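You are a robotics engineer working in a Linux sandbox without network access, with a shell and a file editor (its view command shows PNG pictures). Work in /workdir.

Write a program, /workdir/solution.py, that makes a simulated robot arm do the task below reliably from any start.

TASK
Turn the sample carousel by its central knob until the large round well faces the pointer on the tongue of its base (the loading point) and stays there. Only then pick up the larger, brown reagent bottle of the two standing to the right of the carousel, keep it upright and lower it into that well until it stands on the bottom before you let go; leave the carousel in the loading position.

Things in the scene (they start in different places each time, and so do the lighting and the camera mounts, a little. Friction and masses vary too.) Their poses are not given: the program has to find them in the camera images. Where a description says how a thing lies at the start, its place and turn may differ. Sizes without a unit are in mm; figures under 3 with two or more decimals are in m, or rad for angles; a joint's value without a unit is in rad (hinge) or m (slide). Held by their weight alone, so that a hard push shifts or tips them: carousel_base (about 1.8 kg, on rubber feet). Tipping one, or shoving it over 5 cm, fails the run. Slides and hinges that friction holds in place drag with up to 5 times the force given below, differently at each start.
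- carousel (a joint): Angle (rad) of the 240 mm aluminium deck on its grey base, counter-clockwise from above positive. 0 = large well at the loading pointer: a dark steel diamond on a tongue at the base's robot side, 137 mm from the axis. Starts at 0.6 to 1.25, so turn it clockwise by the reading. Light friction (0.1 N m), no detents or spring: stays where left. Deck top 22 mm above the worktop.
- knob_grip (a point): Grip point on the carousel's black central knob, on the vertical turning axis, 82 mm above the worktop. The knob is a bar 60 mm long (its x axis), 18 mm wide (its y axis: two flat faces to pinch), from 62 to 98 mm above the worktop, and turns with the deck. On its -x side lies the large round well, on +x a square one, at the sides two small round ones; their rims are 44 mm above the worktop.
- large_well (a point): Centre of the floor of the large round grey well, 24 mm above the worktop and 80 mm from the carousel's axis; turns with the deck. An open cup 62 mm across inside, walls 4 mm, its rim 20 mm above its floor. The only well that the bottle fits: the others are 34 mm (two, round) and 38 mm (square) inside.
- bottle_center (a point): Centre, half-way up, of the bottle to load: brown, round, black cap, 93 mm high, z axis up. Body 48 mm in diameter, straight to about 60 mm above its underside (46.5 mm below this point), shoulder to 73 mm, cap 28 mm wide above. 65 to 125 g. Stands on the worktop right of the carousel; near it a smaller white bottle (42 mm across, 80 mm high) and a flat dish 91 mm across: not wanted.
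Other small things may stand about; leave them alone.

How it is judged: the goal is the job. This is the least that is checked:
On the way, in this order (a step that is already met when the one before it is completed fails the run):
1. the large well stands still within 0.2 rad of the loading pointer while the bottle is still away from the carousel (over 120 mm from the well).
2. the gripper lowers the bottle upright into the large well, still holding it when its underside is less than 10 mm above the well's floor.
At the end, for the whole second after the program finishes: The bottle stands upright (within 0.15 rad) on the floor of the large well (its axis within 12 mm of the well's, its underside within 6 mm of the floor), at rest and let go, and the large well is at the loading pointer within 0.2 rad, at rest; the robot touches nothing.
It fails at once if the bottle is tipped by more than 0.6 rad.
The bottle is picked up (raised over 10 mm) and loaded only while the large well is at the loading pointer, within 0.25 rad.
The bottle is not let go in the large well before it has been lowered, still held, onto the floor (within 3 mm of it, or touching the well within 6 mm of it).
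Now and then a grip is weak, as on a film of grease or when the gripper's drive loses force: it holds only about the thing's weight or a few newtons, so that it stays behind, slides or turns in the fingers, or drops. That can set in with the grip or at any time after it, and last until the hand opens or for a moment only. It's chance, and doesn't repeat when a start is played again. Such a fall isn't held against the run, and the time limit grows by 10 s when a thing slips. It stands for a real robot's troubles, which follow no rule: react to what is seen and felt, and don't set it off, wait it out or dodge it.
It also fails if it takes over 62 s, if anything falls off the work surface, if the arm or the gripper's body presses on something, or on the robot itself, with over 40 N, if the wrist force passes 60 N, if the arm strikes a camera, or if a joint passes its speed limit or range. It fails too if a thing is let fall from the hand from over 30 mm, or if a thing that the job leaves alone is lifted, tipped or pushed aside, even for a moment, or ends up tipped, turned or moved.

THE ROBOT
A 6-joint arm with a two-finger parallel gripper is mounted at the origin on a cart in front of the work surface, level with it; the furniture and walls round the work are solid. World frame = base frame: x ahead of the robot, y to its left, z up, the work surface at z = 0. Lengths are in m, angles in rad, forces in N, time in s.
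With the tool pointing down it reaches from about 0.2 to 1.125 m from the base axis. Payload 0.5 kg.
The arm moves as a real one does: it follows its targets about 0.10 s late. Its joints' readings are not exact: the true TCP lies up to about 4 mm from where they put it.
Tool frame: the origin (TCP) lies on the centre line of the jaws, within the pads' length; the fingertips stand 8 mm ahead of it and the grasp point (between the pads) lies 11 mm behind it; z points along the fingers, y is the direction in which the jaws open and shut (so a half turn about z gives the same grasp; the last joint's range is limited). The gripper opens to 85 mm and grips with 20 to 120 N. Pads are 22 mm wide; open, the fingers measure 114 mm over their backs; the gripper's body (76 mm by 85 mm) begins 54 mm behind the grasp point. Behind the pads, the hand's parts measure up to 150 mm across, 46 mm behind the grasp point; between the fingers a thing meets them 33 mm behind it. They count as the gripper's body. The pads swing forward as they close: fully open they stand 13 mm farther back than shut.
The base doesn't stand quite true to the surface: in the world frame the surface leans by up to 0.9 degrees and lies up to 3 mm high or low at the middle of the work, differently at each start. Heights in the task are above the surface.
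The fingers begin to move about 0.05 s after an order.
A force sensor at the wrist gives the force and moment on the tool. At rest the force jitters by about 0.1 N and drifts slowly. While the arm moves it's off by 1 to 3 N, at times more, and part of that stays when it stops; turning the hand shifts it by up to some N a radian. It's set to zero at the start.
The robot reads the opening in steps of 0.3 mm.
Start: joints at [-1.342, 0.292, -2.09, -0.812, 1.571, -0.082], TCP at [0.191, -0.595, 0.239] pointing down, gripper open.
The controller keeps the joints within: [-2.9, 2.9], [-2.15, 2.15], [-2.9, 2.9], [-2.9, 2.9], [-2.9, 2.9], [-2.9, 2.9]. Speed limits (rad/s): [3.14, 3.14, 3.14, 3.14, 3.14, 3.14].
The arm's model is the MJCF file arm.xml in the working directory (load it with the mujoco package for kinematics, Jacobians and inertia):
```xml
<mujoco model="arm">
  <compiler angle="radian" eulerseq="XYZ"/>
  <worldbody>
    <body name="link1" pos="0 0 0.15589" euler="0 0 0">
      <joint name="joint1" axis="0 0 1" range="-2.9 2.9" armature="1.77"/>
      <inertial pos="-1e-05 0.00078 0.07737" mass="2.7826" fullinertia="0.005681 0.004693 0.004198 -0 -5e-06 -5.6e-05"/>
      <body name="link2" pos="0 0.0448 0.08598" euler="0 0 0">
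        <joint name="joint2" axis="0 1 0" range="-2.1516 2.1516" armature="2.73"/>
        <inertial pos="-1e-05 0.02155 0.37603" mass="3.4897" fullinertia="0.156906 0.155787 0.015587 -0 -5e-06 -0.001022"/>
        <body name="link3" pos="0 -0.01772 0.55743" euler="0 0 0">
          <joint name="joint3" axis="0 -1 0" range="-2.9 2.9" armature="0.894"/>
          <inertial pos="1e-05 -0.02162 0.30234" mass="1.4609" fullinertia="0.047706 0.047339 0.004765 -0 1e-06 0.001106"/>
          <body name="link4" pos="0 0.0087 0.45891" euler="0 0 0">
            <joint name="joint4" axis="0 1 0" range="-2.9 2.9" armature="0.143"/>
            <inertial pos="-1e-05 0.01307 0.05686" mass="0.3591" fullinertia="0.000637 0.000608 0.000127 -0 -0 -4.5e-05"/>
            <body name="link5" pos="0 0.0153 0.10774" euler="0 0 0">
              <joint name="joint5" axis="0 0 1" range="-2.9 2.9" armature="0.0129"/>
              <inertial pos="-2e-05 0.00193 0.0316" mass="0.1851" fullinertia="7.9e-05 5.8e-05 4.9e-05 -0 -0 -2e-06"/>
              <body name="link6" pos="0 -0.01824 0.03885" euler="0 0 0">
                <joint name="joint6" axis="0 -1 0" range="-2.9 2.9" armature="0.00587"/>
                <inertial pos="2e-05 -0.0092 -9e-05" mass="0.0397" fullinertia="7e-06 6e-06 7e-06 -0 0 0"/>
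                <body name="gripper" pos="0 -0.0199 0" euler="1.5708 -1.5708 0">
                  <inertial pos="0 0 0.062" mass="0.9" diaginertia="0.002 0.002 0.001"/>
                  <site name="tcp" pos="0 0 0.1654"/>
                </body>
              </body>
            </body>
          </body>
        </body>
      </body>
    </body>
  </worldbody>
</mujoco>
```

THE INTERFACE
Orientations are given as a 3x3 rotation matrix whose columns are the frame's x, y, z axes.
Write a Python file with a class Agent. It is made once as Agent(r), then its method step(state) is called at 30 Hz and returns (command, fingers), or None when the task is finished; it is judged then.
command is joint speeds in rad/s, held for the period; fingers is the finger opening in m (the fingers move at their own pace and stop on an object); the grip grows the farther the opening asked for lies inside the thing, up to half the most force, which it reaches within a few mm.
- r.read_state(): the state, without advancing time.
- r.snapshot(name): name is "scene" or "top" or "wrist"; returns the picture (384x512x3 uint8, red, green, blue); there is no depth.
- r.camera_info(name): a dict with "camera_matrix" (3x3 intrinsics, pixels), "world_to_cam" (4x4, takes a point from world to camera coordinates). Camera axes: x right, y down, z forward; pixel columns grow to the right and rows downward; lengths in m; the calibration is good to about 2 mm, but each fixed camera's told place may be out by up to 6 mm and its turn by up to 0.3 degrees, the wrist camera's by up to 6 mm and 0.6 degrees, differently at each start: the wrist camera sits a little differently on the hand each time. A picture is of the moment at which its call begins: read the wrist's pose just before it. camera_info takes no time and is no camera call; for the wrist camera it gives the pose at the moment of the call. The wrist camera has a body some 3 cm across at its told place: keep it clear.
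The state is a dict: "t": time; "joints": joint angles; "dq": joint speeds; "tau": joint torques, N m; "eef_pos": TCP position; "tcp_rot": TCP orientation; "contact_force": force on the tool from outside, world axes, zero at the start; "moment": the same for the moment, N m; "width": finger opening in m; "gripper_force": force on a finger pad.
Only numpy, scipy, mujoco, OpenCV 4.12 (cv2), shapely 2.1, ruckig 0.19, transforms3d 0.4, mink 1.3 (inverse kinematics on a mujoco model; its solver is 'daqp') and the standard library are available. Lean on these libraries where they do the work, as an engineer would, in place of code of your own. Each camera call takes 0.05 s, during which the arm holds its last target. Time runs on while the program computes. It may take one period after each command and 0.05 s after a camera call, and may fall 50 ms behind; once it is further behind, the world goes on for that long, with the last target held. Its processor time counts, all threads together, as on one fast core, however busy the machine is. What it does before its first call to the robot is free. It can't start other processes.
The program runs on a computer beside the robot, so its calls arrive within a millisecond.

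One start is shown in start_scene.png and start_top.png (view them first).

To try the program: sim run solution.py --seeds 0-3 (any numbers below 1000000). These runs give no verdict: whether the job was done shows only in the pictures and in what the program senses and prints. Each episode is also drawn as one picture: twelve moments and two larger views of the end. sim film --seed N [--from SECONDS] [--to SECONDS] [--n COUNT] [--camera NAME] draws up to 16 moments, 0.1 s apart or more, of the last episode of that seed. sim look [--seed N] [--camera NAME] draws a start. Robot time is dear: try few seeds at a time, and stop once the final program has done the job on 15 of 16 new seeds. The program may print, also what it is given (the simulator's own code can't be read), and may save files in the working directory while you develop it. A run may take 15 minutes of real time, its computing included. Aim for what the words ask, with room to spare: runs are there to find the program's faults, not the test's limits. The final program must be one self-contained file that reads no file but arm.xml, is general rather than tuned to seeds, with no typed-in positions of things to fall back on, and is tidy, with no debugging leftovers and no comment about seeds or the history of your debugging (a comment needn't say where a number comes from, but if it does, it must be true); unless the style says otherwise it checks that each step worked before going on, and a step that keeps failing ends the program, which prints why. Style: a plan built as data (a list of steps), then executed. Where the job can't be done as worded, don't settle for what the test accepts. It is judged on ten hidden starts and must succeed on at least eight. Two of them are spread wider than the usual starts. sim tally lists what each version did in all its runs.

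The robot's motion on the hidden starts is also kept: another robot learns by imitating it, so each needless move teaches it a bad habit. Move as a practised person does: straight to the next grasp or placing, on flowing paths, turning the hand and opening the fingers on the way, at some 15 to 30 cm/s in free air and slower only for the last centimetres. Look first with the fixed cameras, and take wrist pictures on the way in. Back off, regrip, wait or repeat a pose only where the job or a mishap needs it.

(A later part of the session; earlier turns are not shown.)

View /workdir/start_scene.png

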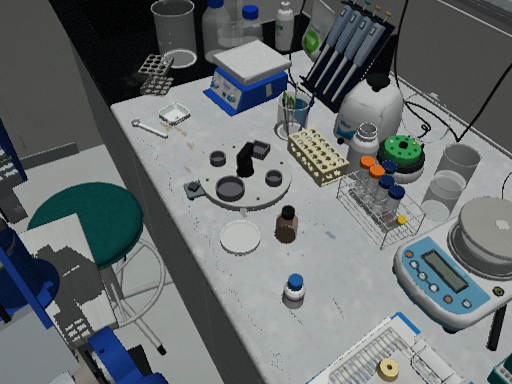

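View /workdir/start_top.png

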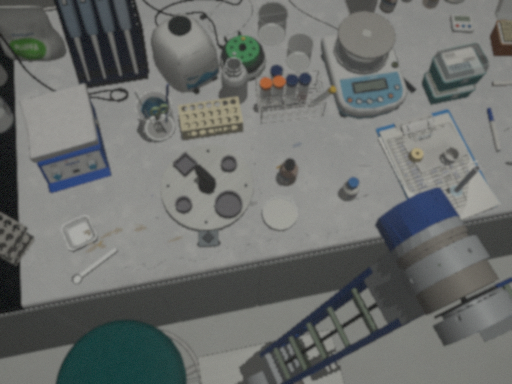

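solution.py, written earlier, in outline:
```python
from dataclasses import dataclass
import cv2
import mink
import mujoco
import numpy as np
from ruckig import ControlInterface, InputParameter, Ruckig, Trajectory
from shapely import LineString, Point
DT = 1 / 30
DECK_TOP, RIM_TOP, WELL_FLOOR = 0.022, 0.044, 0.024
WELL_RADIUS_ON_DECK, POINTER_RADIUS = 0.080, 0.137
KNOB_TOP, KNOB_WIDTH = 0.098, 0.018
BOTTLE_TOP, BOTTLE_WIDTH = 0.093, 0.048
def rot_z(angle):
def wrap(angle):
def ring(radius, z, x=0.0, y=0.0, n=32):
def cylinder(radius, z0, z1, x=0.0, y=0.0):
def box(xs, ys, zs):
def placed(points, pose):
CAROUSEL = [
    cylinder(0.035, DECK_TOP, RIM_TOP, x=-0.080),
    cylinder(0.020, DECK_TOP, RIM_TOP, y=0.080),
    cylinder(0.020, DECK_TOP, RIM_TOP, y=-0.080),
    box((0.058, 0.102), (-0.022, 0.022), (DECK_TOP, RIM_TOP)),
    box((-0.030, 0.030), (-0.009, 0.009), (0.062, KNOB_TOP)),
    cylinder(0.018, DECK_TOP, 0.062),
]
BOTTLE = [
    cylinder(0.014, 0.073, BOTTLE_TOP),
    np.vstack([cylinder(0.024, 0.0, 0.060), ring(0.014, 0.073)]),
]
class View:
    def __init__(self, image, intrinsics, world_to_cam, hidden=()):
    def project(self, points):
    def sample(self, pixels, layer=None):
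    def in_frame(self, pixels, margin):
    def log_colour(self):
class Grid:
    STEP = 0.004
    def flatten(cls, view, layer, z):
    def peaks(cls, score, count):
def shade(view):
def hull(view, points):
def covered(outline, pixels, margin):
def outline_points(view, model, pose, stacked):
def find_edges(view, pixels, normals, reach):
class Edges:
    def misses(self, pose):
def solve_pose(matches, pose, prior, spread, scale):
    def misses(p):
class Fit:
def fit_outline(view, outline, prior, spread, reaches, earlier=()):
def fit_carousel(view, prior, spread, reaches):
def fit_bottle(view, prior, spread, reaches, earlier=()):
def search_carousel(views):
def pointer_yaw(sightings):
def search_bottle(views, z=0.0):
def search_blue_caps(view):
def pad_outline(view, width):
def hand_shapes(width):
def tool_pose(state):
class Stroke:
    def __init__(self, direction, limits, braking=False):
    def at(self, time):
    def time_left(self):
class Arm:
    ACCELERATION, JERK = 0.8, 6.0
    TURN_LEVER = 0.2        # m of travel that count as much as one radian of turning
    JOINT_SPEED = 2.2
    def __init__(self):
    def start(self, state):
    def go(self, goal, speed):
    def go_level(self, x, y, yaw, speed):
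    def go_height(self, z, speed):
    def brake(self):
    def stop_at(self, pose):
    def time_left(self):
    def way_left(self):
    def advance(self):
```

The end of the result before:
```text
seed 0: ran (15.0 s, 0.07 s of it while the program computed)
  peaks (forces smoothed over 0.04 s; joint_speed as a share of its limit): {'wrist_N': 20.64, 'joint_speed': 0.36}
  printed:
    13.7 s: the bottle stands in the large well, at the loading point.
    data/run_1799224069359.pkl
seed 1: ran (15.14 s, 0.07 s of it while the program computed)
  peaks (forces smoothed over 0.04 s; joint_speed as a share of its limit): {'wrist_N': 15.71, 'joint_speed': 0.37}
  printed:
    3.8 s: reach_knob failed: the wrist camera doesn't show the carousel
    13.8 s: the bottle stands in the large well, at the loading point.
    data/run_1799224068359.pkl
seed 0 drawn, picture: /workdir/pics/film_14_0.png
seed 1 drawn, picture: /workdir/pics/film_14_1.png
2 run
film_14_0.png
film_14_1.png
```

View /workdir/pics/film_14_0.png

```bash
cd /workdir; cat > show.py <<'E'
import pickle,sys,cv2,numpy as np
from solution import *
np.set_printoptions(precision=4,suppress=True,linewidth=200)
R=pickle.load(open(sys.argv[1],'rb'))
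print('shift',R['shift'],'loading',R['loading'],R['nb'])
ims=[]
for k,(n,st,ci,im) in enumerate(R['snaps']):
    if n!='wrist' and k<3: continue
    o=cv2.resize((255*(im[:,:,::-1]/255.)**.7).astype(np.uint8),None,fx=1.25,fy=1.25)
    for f in R['fits']:
        if f['snap']==k:
            print(k,'%.2f'%st['t'],tool_pose(st),f['pose'],round(f['support'],2))
            v=View(im,np.eye(3),f['P'])
            for h in f['hidden']: cv2.polylines(o,[(hull(v,h)[1]*1.25).astype(np.int32)],True,(255,128,0))
            if f['pts'] is not None:
                for q in v.project(placed(f['pts'],f['pose'])): cv2.circle(o,tuple(((q+.5)*1.25).astype(int)),1,(0,0,255),-1)
    cv2.putText(o,'%d %.1f'%(k,st['t']),(5,20),0,.7,(0,255,255))
    ims.append(o)
while len(ims)%3: ims.append(ims[0]*0)
cv2.imwrite('z.png',np.vstack([np.hstack(ims[i:i+3]) for i in range(0,len(ims),3)]))
E
cat > lg.py <<'E'
import pickle,sys,numpy as np
from solution import tool_pose
np.set_printoptions(precision=1,suppress=True,linewidth=200)
R=pickle.load(open(sys.argv[1],'rb'));a,b,n=float(sys.argv[2]),float(sys.argv[3]),int(sys.argv[4])
for l in R['log'][::n]:
    s=l['st']
    if a<=s['t']<=b: print('%.2f %-12s'%(s['t'],l['name']),tool_pose(s)*1000,(l['pose']-tool_pose(s))*1000,'F',s['contact_force'],'Mz %.2f w %.1f g %.0f cpu %.0f'%(s['moment'][2],s['width']*1000,s['gripper_force'],l['cpu']*1000))
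E
python show.py data/run_1799224069359.pkl; python lg.py data/run_1799224069359.pkl 0 20 3
```

View /workdir/z.png

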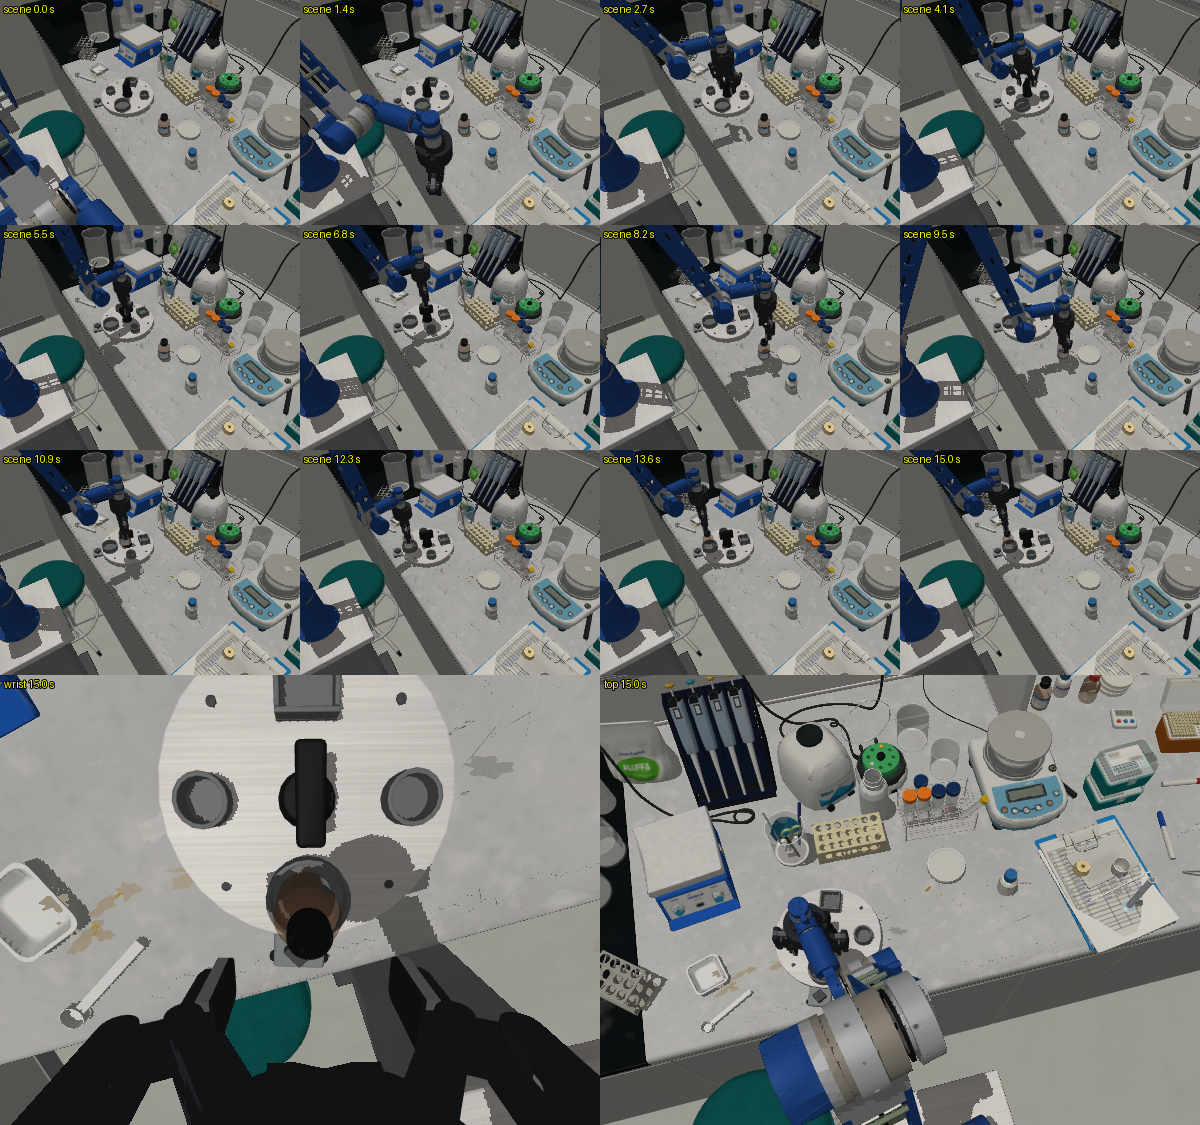

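```text
shift [-0.0003  0.0016 -0.0023] loading -0.28999999999999915 [array([ 0.544, -0.304]), array([ 0.2  , -0.364]), array([0.84 , 0.012]), array([0.608, 0.38 ]), array([ 0.2  , -0.328]), array([0.692, 0.484]), array([ 0.86 , -0.128]), array([ 0.816, -0.208]), array([0.7  , 0.412]), array([0.62 , 0.256]), array([0.696, 0.448]), array([ 0.816, -0.164]), array([0.856, 0.36 ]), array([ 0.652, -0.612]), array([0.812, 0.196]), array([0.8  , 0.288]), array([ 0.608, -0.628]), array([0.764, 0.348]), array([ 0.596, -0.448]), array([ 0.76 , -0.352])]
0 0.00 [ 0.191  -0.5943  0.2382 -1.26  ] [-0.0003  0.0016 -0.0023  0.    ] 0.79
3 3.02 [0.4928 0.0614 0.1815 0.6021] [ 0.5135  0.122  -0.0031  0.7826] 0.74
4 3.57 [0.5177 0.1227 0.1467 0.7826] [ 0.5128  0.1207 -0.0054  0.8098] 0.69
5 6.52 [ 0.5084  0.1211  0.0899 -0.2876] [ 0.5132  0.1233 -0.002  -0.2937] 0.57
6 7.47 [ 0.537  -0.0423  0.1526 -0.2893] [ 0.5414 -0.1298 -0.0039 -0.    ] 0.89
7 7.78 [ 0.5438 -0.1102  0.1528 -0.2906] [ 0.5413 -0.1292 -0.0037 -0.0001] 0.85
8 8.27 [ 0.5457 -0.1312  0.1287 -0.2899] [ 0.5412 -0.129  -0.0032 -0.0002] 0.75
0.00 survey       [  191.   -594.3   238.2 -1260. ] [0. 0. 0. 0.] F [0. 0. 0.] Mz 0.00 w 85.5 g 0 cpu 238
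0.32 reach_knob   [  191.1  -595.    238.8 -1259.9] [ 0.2  1.6 -0.7  2.5] F [-0.2 -0.3 -0. ] Mz -0.01 w 83.6 g 0 cpu 0
0.42 reach_knob   [  191.3  -595.5   239.2 -1259.7] [ 2.9  8.1 -1.6 19.5] F [-0.3 -0.2 -0.2] Mz -0.01 w 70.5 g 0 cpu 1
0.52 reach_knob   [  192.8  -593.7   240.4 -1247.3] [ 7.5 19.6 -4.1 44.8] F [-0.4 -1.  -0.1] Mz -0.00 w 56.0 g 0 cpu 0
0.62 reach_knob   [  197.8  -581.6   239.  -1214.4] [11.9 28.  -4.6 70. ] F [-1.2 -0.5 -0.3] Mz -0.01 w 46.1 g 0 cpu 0
0.72 reach_knob   [  206.7  -561.6   236.5 -1160.7] [15.1 33.9 -4.6 90. ] F [-1.6 -0.7 -0.3] Mz -0.00 w 46.1 g 0 cpu 1
0.82 reach_knob   [  218.3  -536.6   234.1 -1090.9] [16.  36.1 -4.8 97.2] F [-2.5 -0.1  0.3] Mz 0.01 w 46.1 g 0 cpu 1
0.92 reach_knob   [  231.   -509.4   231.6 -1014.8] [15.9 36.1 -4.9 98.1] F [-2.1 -0.2 -1. ] Mz -0.00 w 46.1 g 0 cpu 0
1.02 reach_knob   [ 243.7 -482.1  229.1 -937.7] [15.7 35.9 -4.9 98. ] F [-1.8  0.2 -0.3] Mz -0.00 w 46.1 g 0 cpu 0
1.12 reach_knob   [ 256.4 -455.   226.6 -860.7] [15.5 35.9 -5.  98. ] F [-3.6  0.5 -0.1] Mz 0.01 w 46.1 g 0 cpu 0
1.22 reach_knob   [ 269.1 -427.9  224.1 -783.8] [15.4 35.9 -5.  98.1] F [-2.9  0.1 -0.8] Mz 0.02 w 46.1 g 0 cpu 1
1.32 reach_knob   [ 281.7 -400.7  221.5 -706.9] [15.3 35.9 -5.  98.1] F [-5.  -0.3 -0.7] Mz 0.02 w 46.1 g 0 cpu 0
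1.42 reach_knob   [ 294.3 -373.6  219.  -629.9] [15.2 35.9 -5.1 98.2] F [-5.1 -0.5 -0.9] Mz 0.01 w 46.1 g 0 cpu 1
1.52 reach_knob   [ 307.  -346.4  216.4 -553.1] [15.1 35.9 -5.1 98.3] F [-4.9 -0.2 -0.2] Mz 0.03 w 46.1 g 0 cpu 1
1.62 reach_knob   [ 319.6 -319.3  213.9 -476.2] [15.  35.9 -5.1 98.4] F [-5.8 -0.7  0.4] Mz 0.03 w 46.1 g 0 cpu 0
1.72 reach_knob   [ 332.2 -292.1  211.3 -399.3] [14.9 35.8 -5.1 98.5] F [-5.6 -0.5 -0.3] Mz 0.03 w 46.1 g 0 cpu 0
1.82 reach_knob   [ 344.9 -265.   208.8 -322.4] [14.8 35.8 -5.1 98.6] F [-6.7 -1.6 -0.7] Mz 0.04 w 46.1 g 0 cpu 1
1.92 reach_knob   [ 357.6 -237.8  206.2 -245.4] [14.7 35.8 -5.1 98.6] F [-6.2 -2.3  0.2] Mz 0.05 w 46.1 g 0 cpu 2
2.02 reach_knob   [ 370.2 -210.6  204.1 -168.4] [14.6 35.7 -5.6 98.6] F [-7.3 -2.8 -0.2] Mz 0.04 w 46.1 g 0 cpu 1
2.12 reach_knob   [ 383.  -183.5  203.5  -91.4] [14.3 35.8 -7.5 98.6] F [-8.2 -3.4  0.3] Mz 0.06 w 46.1 g 0 cpu 1
2.22 reach_knob   [ 395.8 -156.4  202.7  -14.3] [14.  35.8 -9.3 98.5] F [-8.7 -4.3  0.1] Mz 0.06 w 46.1 g 0 cpu 0
2.32 reach_knob   [ 407.2 -128.6  199.8   62.7] [15.2 35.1 -8.9 98.4] F [-8.4 -3.4  1. ] Mz 0.06 w 46.1 g 0 cpu 0
2.42 reach_knob   [ 417.  -100.4  195.6  139.8] [17.9 34.1 -7.3 98.3] F [-8.4 -4.4 -0.4] Mz 0.07 w 46.1 g 0 cpu 1
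2.52 reach_knob   [429.1 -73.3 192.9 216.9] [18.3 34.1 -7.2 98.3] F [-9.1 -5.5 -0.4] Mz 0.08 w 46.1 g 0 cpu 0
2.62 reach_knob   [441.8 -46.4 190.5 294. ] [18.2 34.3 -7.3 98.1] F [-8.8 -5.9 -0.4] Mz 0.08 w 46.1 g 0 cpu 2
2.72 reach_knob   [454.3 -19.4 188.1 371.1] [18.2 34.5 -7.5 98. ] F [-8.6 -5.1 -1. ] Mz 0.08 w 46.1 g 0 cpu 0
2.82 reach_knob   [466.9   7.5 185.7 448.2] [18.2 34.6 -7.7 97.8] F [-8.6 -6.7 -0.2] Mz 0.08 w 46.1 g 0 cpu 0
2.92 reach_knob   [479.7  34.5 183.4 525.3] [17.9 34.7 -7.9 97.5] F [-8.2 -7.3 -0.4] Mz 0.10 w 46.1 g 0 cpu 0
3.02 reach_knob   [492.8  61.4 181.5 602.1] [16.  32.2 -8.3 89.9] F [-9.3 -9.4  0.7] Mz 0.09 w 46.1 g 0 cpu 24
3.17 reach_knob   [506.2  89.8 178.7 682. ] [ 8.7 20.8 -8.2 60.3] F [-9.3 -9.1 -0.8] Mz 0.11 w 46.1 g 0 cpu 0
3.27 reach_knob   [512.8 105.9 176.1 729.4] [  2.   13.3 -13.3  42.5] F [-7.9 -8.5  0.9] Mz 0.11 w 46.1 g 0 cpu 0
3.37 reach_knob   [514.7 117.  169.1 764. ] [ -1.2   4.8 -18.   17.9] F [-9.2 -9.4 -0. ] Mz 0.11 w 46.1 g 0 cpu 0
3.47 reach_knob   [517.5 121.9 159.2 779.4] [ -4.    0.1 -20.1   3.1] F [-8.5 -8.7  0.2] Mz 0.12 w 46.1 g 0 cpu 0
3.57 reach_knob   [517.7 122.7 146.7 782.6] [ -4.2  -0.7 -19.6   0.1] F [-8.6 -9.9 -0.1] Mz 0.11 w 46.1 g 0 cpu 19
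3.72 reach_knob   [516.9 122.6 132.  783.4] [ -3.6  -1.1 -17.7   9.2] F [-8.7 -9.4  0.2] Mz 0.11 w 46.1 g 0 cpu 0
3.82 reach_knob   [516.8 122.6 120.8 791.8] [ -3.9  -1.7 -19.8  16. ] F [-7.8 -9.4  0.1] Mz 0.11 w 46.1 g 0 cpu 0
3.92 reach_knob   [515.9 122.5 107.3 805.8] [ -3.1  -1.7 -18.4   4. ] F [-8.4 -9.3 -0.8] Mz 0.11 w 46.1 g 0 cpu 0
4.02 reach_knob   [515.6 122.4  94.5 811.2] [ -2.7  -1.7 -16.7  -1.4] F [-8.8 -8.9 -0. ] Mz 0.11 w 46.1 g 0 cpu 0
4.12 reach_knob   [515.5 122.4  82.8 812.1] [ -2.6  -1.6 -10.6  -2.3] F [ -8.1 -10.1  -0.4] Mz 0.11 w 46.1 g 0 cpu 0
4.22 grip_knob    [514.6 122.3  74.8 812.2] [-1.8 -1.5 -3.1 -2.4] F [-8.  -9.7 -0.4] Mz 0.10 w 44.5 g 0 cpu 1
4.32 grip_knob    [514.1 122.2  72.5 812.2] [-1.3 -1.5 -0.9 -2.4] F [-8.4 -9.4 -0.6] Mz 0.10 w 30.3 g 0 cpu 0
4.42 turn_deck    [515.4 121.4  73.4 810.3] [-2.5 -0.6 -1.7 -0.7] F [ -2.  -13.7   5.9] Mz -0.34 w 17.4 g 65 cpu 0
4.52 turn_deck    [515.3 121.4  73.3 810.2] [ -2.4  -0.7  -1.7 -12.2] F [ -5.4 -14.4   9.7] Mz -0.31 w 17.4 g 65 cpu 0
4.62 turn_deck    [515.2 121.4  73.3 803.5] [ -2.4  -0.7  -1.7 -52.2] F [ -5.5 -15.2  10.2] Mz 0.19 w 17.4 g 62 cpu 0
4.72 turn_deck    [515.2 121.5  73.3 768.4] [  -2.4   -0.7   -1.6 -102.8] F [ -6.7 -14.5  12.2] Mz 0.60 w 17.4 g 63 cpu 0
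4.82 turn_deck    [515.1 121.6  73.3 692.6] [  -2.2   -0.8   -1.6 -134.9] F [ -9.1 -13.1  13.9] Mz 0.61 w 17.4 g 63 cpu 0
4.92 turn_deck    [514.9 121.8  73.2 591.5] [  -2.1   -1.    -1.6 -143.8] F [-11.7 -10.8  16.8] Mz 0.61 w 17.4 g 64 cpu 2
5.02 turn_deck    [514.8 122.   73.2 483.1] [  -2.    -1.3   -1.6 -145.4] F [-14.2  -8.8  18.2] Mz 0.61 w 17.4 g 64 cpu 0
5.12 turn_deck    [514.7 122.3  73.2 373.4] [  -1.9   -1.5   -1.6 -145.7] F [-16.6  -5.9  19.2] Mz 0.62 w 17.4 g 64 cpu 0
5.22 turn_deck    [514.7 122.5  73.2 263.1] [  -1.9   -1.7   -1.6 -145.4] F [-15.3  -3.5  19. ] Mz 0.62 w 17.4 g 63 cpu 0
5.32 turn_deck    [514.7 122.7  73.2 153.8] [  -1.8   -2.    -1.6 -146. ] F [-14.3   0.4  15.8] Mz 0.62 w 17.4 g 62 cpu 0
5.42 turn_deck    [514.6 123.   73.2  43.9] [  -1.8   -2.2   -1.6 -146. ] F [-14.5   4.   15.8] Mz 0.63 w 17.4 g 61 cpu 0
5.52 turn_deck    [514.6 123.2  73.2 -65.5] [  -1.8   -2.5   -1.6 -134.9] F [-14.    6.3  16.9] Mz 0.62 w 17.4 g 60 cpu 1
5.62 turn_deck    [ 514.7  123.4   73.2 -165.2] [ -1.8  -2.7  -1.6 -98.5] F [-12.5   9.7  15.9] Mz 0.61 w 17.4 g 60 cpu 0
5.72 turn_deck    [ 514.8  123.3   73.3 -236.1] [ -1.9  -2.6  -1.7 -51.8] F [-8.7  7.6 13.4] Mz 0.57 w 17.4 g 59 cpu 0
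5.82 turn_deck    [ 514.8  123.4   73.3 -270. ] [ -1.9  -2.6  -1.6 -20. ] F [-8.2  9.2 12.7] Mz 0.57 w 17.4 g 59 cpu 0
5.92 turn_deck    [ 514.8  123.3   73.3 -278.9] [ -2.   -2.5  -1.6 -11.1] F [-7.4  7.2 12.4] Mz 0.56 w 17.4 g 59 cpu 1
6.02 leave_knob   [ 514.8  123.3   73.3 -280.3] [-2.  -2.5 -1.7 -9.7] F [-7.6  7.4 12.4] Mz 0.56 w 17.4 g 59 cpu 1
6.12 leave_knob   [ 514.6  122.1   72.9 -285.5] [-1.7 -1.4 -1.3 -4.5] F [-6.9 -2.2 -0.5] Mz 0.04 w 28.1 g 0 cpu 1
6.22 leave_knob   [ 514.5  122.    72.9 -286.7] [-1.7 -1.3  1.1 -3.3] F [-6.7 -2.4 -0.2] Mz 0.04 w 43.1 g 0 cpu 0
6.32 leave_knob   [ 513.3  121.8   72.1 -287.3] [-0.4 -1.  11.3 -2.7] F [-6.6 -2.  -0.5] Mz 0.05 w 57.9 g 0 cpu 1
6.42 leave_knob   [ 510.9  121.4   76.3 -287.6] [ 1.9 -0.7 23.8 -2.4] F [-7.4 -1.8 -1.4] Mz 0.04 w 72.1 g 0 cpu 0
6.52 reach_bottle [ 508.4  121.1   89.9 -287.6] [ 4.5 -0.4 30.2 -2.4] F [-7.7 -2.6 -1.2] Mz 0.05 w 74.0 g 0 cpu 17
6.67 reach_bottle [ 508.5  121.1  112.2 -287.6] [ 4.7 -2.7 25.  -2.4] F [-6.1 -2.  -0.9] Mz 0.06 w 74.0 g 0 cpu 0
6.77 reach_bottle [ 508.4  119.7  127.5 -289.2] [  6.3 -10.5  19.5  -0.8] F [-6.9 -1.8 -0.1] Mz 0.05 w 74.0 g 0 cpu 0
6.87 reach_bottle [ 510.5  112.8  140.3 -287.4] [  6.8 -20.8   9.3  -2.6] F [-7.  -1.   1.1] Mz 0.05 w 74.0 g 0 cpu 1
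6.97 reach_bottle [ 514.2   97.8  146.4 -286.7] [  7.  -30.6   3.3  -3.3] F [-6.8 -1.3  0.6] Mz 0.04 w 74.0 g 0 cpu 0
7.07 reach_bottle [ 517.9   75.   147.2 -286.8] [  7.8 -37.1   2.4  -3.2] F [-7.  -1.5  0.2] Mz 0.04 w 74.0 g 0 cpu 1
7.17 reach_bottle [ 522.2   46.9  147.7 -287.6] [  8.1 -38.5   2.   -2.4] F [-6.6 -0.8  1. ] Mz 0.05 w 74.0 g 0 cpu 0
7.27 reach_bottle [ 527.1   17.2  149.3 -288.6] [  7.8 -38.5   0.4  -1.4] F [-7.3 -1.3 -0.2] Mz 0.05 w 74.0 g 0 cpu 0
7.37 reach_bottle [ 532.2  -12.6  151.6 -289. ] [  7.3 -38.4  -2.   -1. ] F [-6.3 -1.7  0.2] Mz 0.04 w 74.0 g 0 cpu 3
7.47 reach_bottle [ 537.   -42.3  152.6 -289.3] [  6.9 -37.8  -2.9  -0.7] F [-7.  -1.4 -0.1] Mz 0.04 w 74.0 g 0 cpu 23
7.62 reach_bottle [ 542.1  -75.5  152.8 -290.3] [  3.4 -28.6  -3.2   0.3] F [-6.8 -0.9 -0.4] Mz 0.04 w 74.0 g 0 cpu 0
7.72 reach_bottle [ 544.3  -97.4  152.7 -289.8] [ -1.4 -22.2  -3.1  -0.2] F [-6.2 -2.  -0.3] Mz 0.04 w 74.0 g 0 cpu 0
7.87 reach_bottle [ 541.9 -120.7  152.5 -292.1] [-0.6 -7.1 -3.1  2.1] F [-6.8 -2.9  0.2] Mz 0.05 w 74.0 g 0 cpu 0
7.97 reach_bottle [ 541.  -126.3  151.6 -290.9] [ 0.4 -3.4 -6.6  0.9] F [-6.9 -2.2  0.2] Mz 0.04 w 74.0 g 0 cpu 0
8.07 reach_bottle [ 541.1 -129.3  147.9 -290.6] [  0.3  -0.4 -13.3   0.6] F [-7.4 -1.7  0.1] Mz 0.04 w 74.0 g 0 cpu 0
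8.17 reach_bottle [ 544.3 -130.7  140.4 -290. ] [ -2.9   1.1 -17.8   0. ] F [-7.3 -2.   0.4] Mz 0.05 w 74.0 g 0 cpu 1
8.27 reach_bottle [ 545.7 -131.2  128.7 -289.9] [ -4.4   1.6 -18.   -0.1] F [-6.5 -1.8 -0.1] Mz 0.04 w 74.0 g 0 cpu 13
8.42 reach_bottle [ 544.5 -130.8  113.8 -289.9] [ -3.2   1.5 -14.7  -0.1] F [-6.9 -2.   0.5] Mz 0.06 w 74.0 g 0 cpu 0
8.52 reach_bottle [ 544.  -130.6  103.7 -289.9] [ -2.8   1.4 -16.6  -0.1] F [-7.1 -1.8  0.1] Mz 0.05 w 74.0 g 0 cpu 0
8.62 reach_bottle [ 543.3 -130.4   91.4 -290. ] [ -2.1   1.2 -16.3  -0. ] F [-6.7 -2.8 -0.4] Mz 0.04 w 74.0 g 0 cpu 0
8.72 reach_bottle [ 543.2 -130.3   79.2 -289.9] [ -2.    1.2 -16.1  -0.1] F [-6.5 -2.2  0.5] Mz 0.03 w 74.0 g 0 cpu 0
8.82 reach_bottle [ 543.2 -130.3   67.2 -289.9] [ -2.    1.3 -13.8  -0.1] F [-6.9 -1.6 -0.7] Mz 0.05 w 74.0 g 0 cpu 0
8.92 grip_bottle  [ 542.7 -130.1   56.2 -289.9] [-1.5  1.  -6.3 -0.1] F [-6.9 -2.  -0.2] Mz 0.04 w 74.0 g 0 cpu 0
9.02 grip_bottle  [ 542.  -129.8   50.4 -289.9] [-0.8  0.8 -0.7 -0.1] F [-7.  -2.  -0.5] Mz 0.04 w 68.3 g 0 cpu 0
9.12 grip_bottle  [ 542.1 -129.8   49.9 -289.9] [-0.9  0.8 -0.1 -0.1] F [-6.9 -2.3 -0. ] Mz 0.05 w 53.6 g 0 cpu 0
9.22 carry_bottle [ 542.9 -130.    50.5 -289.9] [-1.7  0.9 -0.4 -0.1] F [-6.2 -3.3  2. ] Mz 0.04 w 45.3 g 61 cpu 0
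9.32 carry_bottle [ 542.9 -129.9   50.5 -290. ] [-1.7  0.9  3.9 -0. ] F [-6.3 -2.3  2.9] Mz 0.04 w 45.3 g 61 cpu 1
9.42 carry_bottle [ 541.3 -129.4   50.6 -290. ] [-0.1  0.4 15.7 -0. ] F [-7.2 -1.9 -1.9] Mz 0.05 w 45.3 g 61 cpu 0
9.52 carry_bottle [ 539.5 -128.8   58.5 -290.3] [ 1.7 -0.2 27.1  0.3] F [-6.9 -2.  -1.9] Mz 0.04 w 45.3 g 61 cpu 0
9.62 carry_bottle [ 537.7 -128.2   75.1 -290.3] [ 3.5 -0.8 32.4  0.3] F [-5.6 -2.1 -1. ] Mz 0.03 w 45.3 g 61 cpu 1
9.72 carry_bottle [ 536.1 -127.6   95.8 -290.4] [ 5.1 -1.4 33.1  0.4] F [-7.4 -2.  -1.5] Mz 0.04 w 45.3 g 61 cpu 1
9.82 carry_bottle [ 536.4 -127.7  117.9 -290.3] [ 4.4 -0.4 27.6  0.3] F [-6.4 -1.8 -1. ] Mz 0.05 w 45.3 g 61 cpu 1
9.92 carry_bottle [ 536.8 -127.9  136.6 -291.7] [ 1.7  6.  17.4  1.7] F [-6.5 -1.7 -0.5] Mz 0.05 w 45.3 g 61 cpu 1
10.02 carry_bottle [ 535.9 -124.5  148.5 -294.6] [-2.7 16.4  7.4  4.6] F [-7.8 -2.  -1.4] Mz 0.04 w 45.3 g 61 cpu 0
10.12 carry_bottle [ 536.1 -114.3  155.6 -295.2] [-10.2  25.5   0.4   5.2] F [-5.  -3.  -0.7] Mz 0.05 w 45.3 g 61 cpu 0
10.22 carry_bottle [ 528.6  -95.3  155.7 -294. ] [-10.5  27.1   0.3   4. ] F [-7.2 -1.9 -0.9] Mz 0.05 w 45.3 g 61 cpu 0
10.32 carry_bottle [ 520.3  -74.1  155.3 -292.4] [-10.   26.5   0.7   2.4] F [-6.9 -2.5 -1. ] Mz 0.04 w 45.3 g 61 cpu 1
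10.42 carry_bottle [ 512.5  -53.1  155.3 -291.7] [-10.   26.1   0.7   1.7] F [-6.8 -1.8 -0.4] Mz 0.04 w 45.3 g 61 cpu 0
10.52 carry_bottle [ 504.7  -32.4  155.4 -291.5] [-10.   26.    0.6   1.5] F [-6.6 -2.3 -0.9] Mz 0.05 w 45.3 g 61 cpu 0
10.62 carry_bottle [ 496.9  -11.8  155.4 -291.4] [-10.   25.9   0.6   1.4] F [-6.5 -2.5 -0.9] Mz 0.04 w 45.3 g 61 cpu 0
10.72 carry_bottle [ 489.1    8.8  155.4 -291.3] [-10.   25.9   0.6   1.3] F [-6.6 -2.4  0.2] Mz 0.05 w 45.3 g 61 cpu 0
10.82 carry_bottle [ 481.4   29.4  155.5 -291.4] [-10.1  25.9   0.5   1.4] F [-7.  -2.9 -0.9] Mz 0.04 w 45.3 g 61 cpu 0
10.92 carry_bottle [ 473.5   49.9  155.5 -291.4] [-10.   25.9   0.5   1.4] F [-6.1 -2.4 -1.1] Mz 0.05 w 45.3 g 61 cpu 1
11.02 carry_bottle [ 465.7   70.5  155.5 -291.5] [-10.1  25.9   0.5   1.5] F [-6.4 -2.4 -0.6] Mz 0.04 w 45.3 g 61 cpu 0
11.12 carry_bottle [ 457.9   91.1  155.5 -291.5] [-10.   25.7   0.5   1.5] F [-7.2 -2.6 -1.1] Mz 0.05 w 45.3 g 61 cpu 0
11.22 lower_bottle [ 450.2  111.5  155.5 -291.2] [-8.6 22.2  0.4  1.2] F [-7.5 -1.3 -1.9] Mz 0.04 w 45.3 g 61 cpu 7
11.37 lower_bottle [ 442.7  131.7  155.7 -289.7] [-4.8 11.8 -2.1 -0.3] F [-6.8 -2.6 -0.7] Mz 0.06 w 45.3 g 61 cpu 0
11.47 lower_bottle [ 439.8  141.5  156.2 -289.8] [ -3.1   4.9 -11.3  -0.2] F [-7.3 -1.7 -1.4] Mz 0.05 w 45.3 g 61 cpu 0
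11.57 lower_bottle [ 439.2  146.6  152.4 -289. ] [ -2.5  -0.1 -19.5  -1. ] F [-6.9 -1.4 -0.2] Mz 0.05 w 45.3 g 61 cpu 0
11.67 lower_bottle [ 438.8  147.3  141.5 -289.5] [ -2.1  -0.8 -20.5  -0.5] F [-6.8 -2.4 -0.5] Mz 0.03 w 45.3 g 61 cpu 0
11.77 lower_bottle [ 438.7  147.3  129.2 -289.8] [ -2.   -0.8 -20.2  -0.2] F [-6.8 -2.3 -0.9] Mz 0.05 w 45.3 g 61 cpu 6
11.92 lower_bottle [ 438.4  147.3  114.8 -289.8] [ -1.7  -0.8 -17.8  -0.2] F [-6.2 -2.   0. ] Mz 0.04 w 45.3 g 61 cpu 0
12.02 lower_bottle [ 439.   147.4  104.3 -289.8] [ -2.3  -0.9 -18.6  -0.2] F [-6.7 -2.5 -1.2] Mz 0.04 w 45.3 g 61 cpu 1
12.12 lower_bottle [ 438.7  147.3   92.5 -289.8] [ -2.1  -0.8 -12.8  -0.2] F [-6.4 -2.1 -1.1] Mz 0.04 w 45.3 g 61 cpu 0
12.22 lower_bottle [ 438.2  147.2   84.  -289.8] [-1.5 -0.7 -6.1 -0.2] F [-6.9 -2.  -1.2] Mz 0.06 w 45.3 g 61 cpu 0
12.32 lower_bottle [ 438.   147.2   80.3 -289.7] [-1.3 -0.7 -3.6 -0.3] F [-6.6 -1.7 -1.2] Mz 0.04 w 45.3 g 61 cpu 1
12.42 lower_bottle [ 438.1  147.2   78.8 -289.8] [-1.4 -0.7 -3.3 -0.2] F [-7.1 -1.8 -1. ] Mz 0.03 w 45.3 g 61 cpu 1
12.52 lower_bottle [ 438.1  147.1   77.4 -289.8] [-1.5 -0.6  0.  -0.2] F [-7.3 -1.8  4.5] Mz 0.03 w 45.3 g 62 cpu 0
12.62 leave_bottle [ 438.7  147.1   77.4 -289.8] [-2.  -0.6  0.  -0.2] F [-7.9 -2.   6.2] Mz 0.03 w 45.3 g 62 cpu 0
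12.72 leave_bottle [ 437.8  146.9   76.8 -289.8] [-1.1 -0.4  0.7 -0.2] F [-7.5 -1.9 -0.1] Mz 0.04 w 51.2 g 0 cpu 0
12.82 leave_bottle [ 437.4  146.9   76.5 -289.7] [-0.8 -0.4  2.  -0.3] F [-6.6 -1.7 -0. ] Mz 0.03 w 65.7 g 0 cpu 0
12.92 leave_bottle [ 436.6  146.7   76.2 -289.8] [ 0.  -0.2  9.  -0.2] F [-6.7 -2.2 -0.5] Mz 0.04 w 74.0 g 0 cpu 0
13.02 leave_bottle [ 435.1  146.3   80.3 -289.8] [ 1.6  0.2 19.4 -0.2] F [-6.2 -2.4 -1.1] Mz 0.03 w 74.0 g 0 cpu 0
13.12 leave_bottle [ 432.6  145.8   92.  -289.8] [ 4.   0.7 27.  -0.2] F [-7.3 -1.7 -0.6] Mz 0.05 w 74.0 g 0 cpu 0
13.22 leave_bottle [ 432.3  145.7  110.  -289.8] [ 4.4  0.8 27.1 -0.2] F [-6.9 -2.1  0.1] Mz 0.05 w 74.0 g 0 cpu 0
13.32 leave_bottle [ 433.   145.9  129.3 -289.8] [ 3.6  0.6 19.4 -0.2] F [-6.6 -2.3  0.4] Mz 0.04 w 74.0 g 0 cpu 0
13.42 leave_bottle [ 433.7  146.   143.8 -289.8] [ 3.   0.5  9.  -0.2] F [-6.5 -1.5  0.7] Mz 0.04 w 74.0 g 0 cpu 0
13.52 leave_bottle [ 434.3  146.2  150.6 -289.8] [ 2.4  0.3  2.4 -0.2] F [-6.9 -1.5  0.5] Mz 0.04 w 74.0 g 0 cpu 1
13.62 leave_bottle [ 435.2  146.4  152.1 -289.7] [ 1.5  0.1  0.9 -0.3] F [-6.6 -2.  -0.2] Mz 0.04 w 74.0 g 0 cpu 0
```

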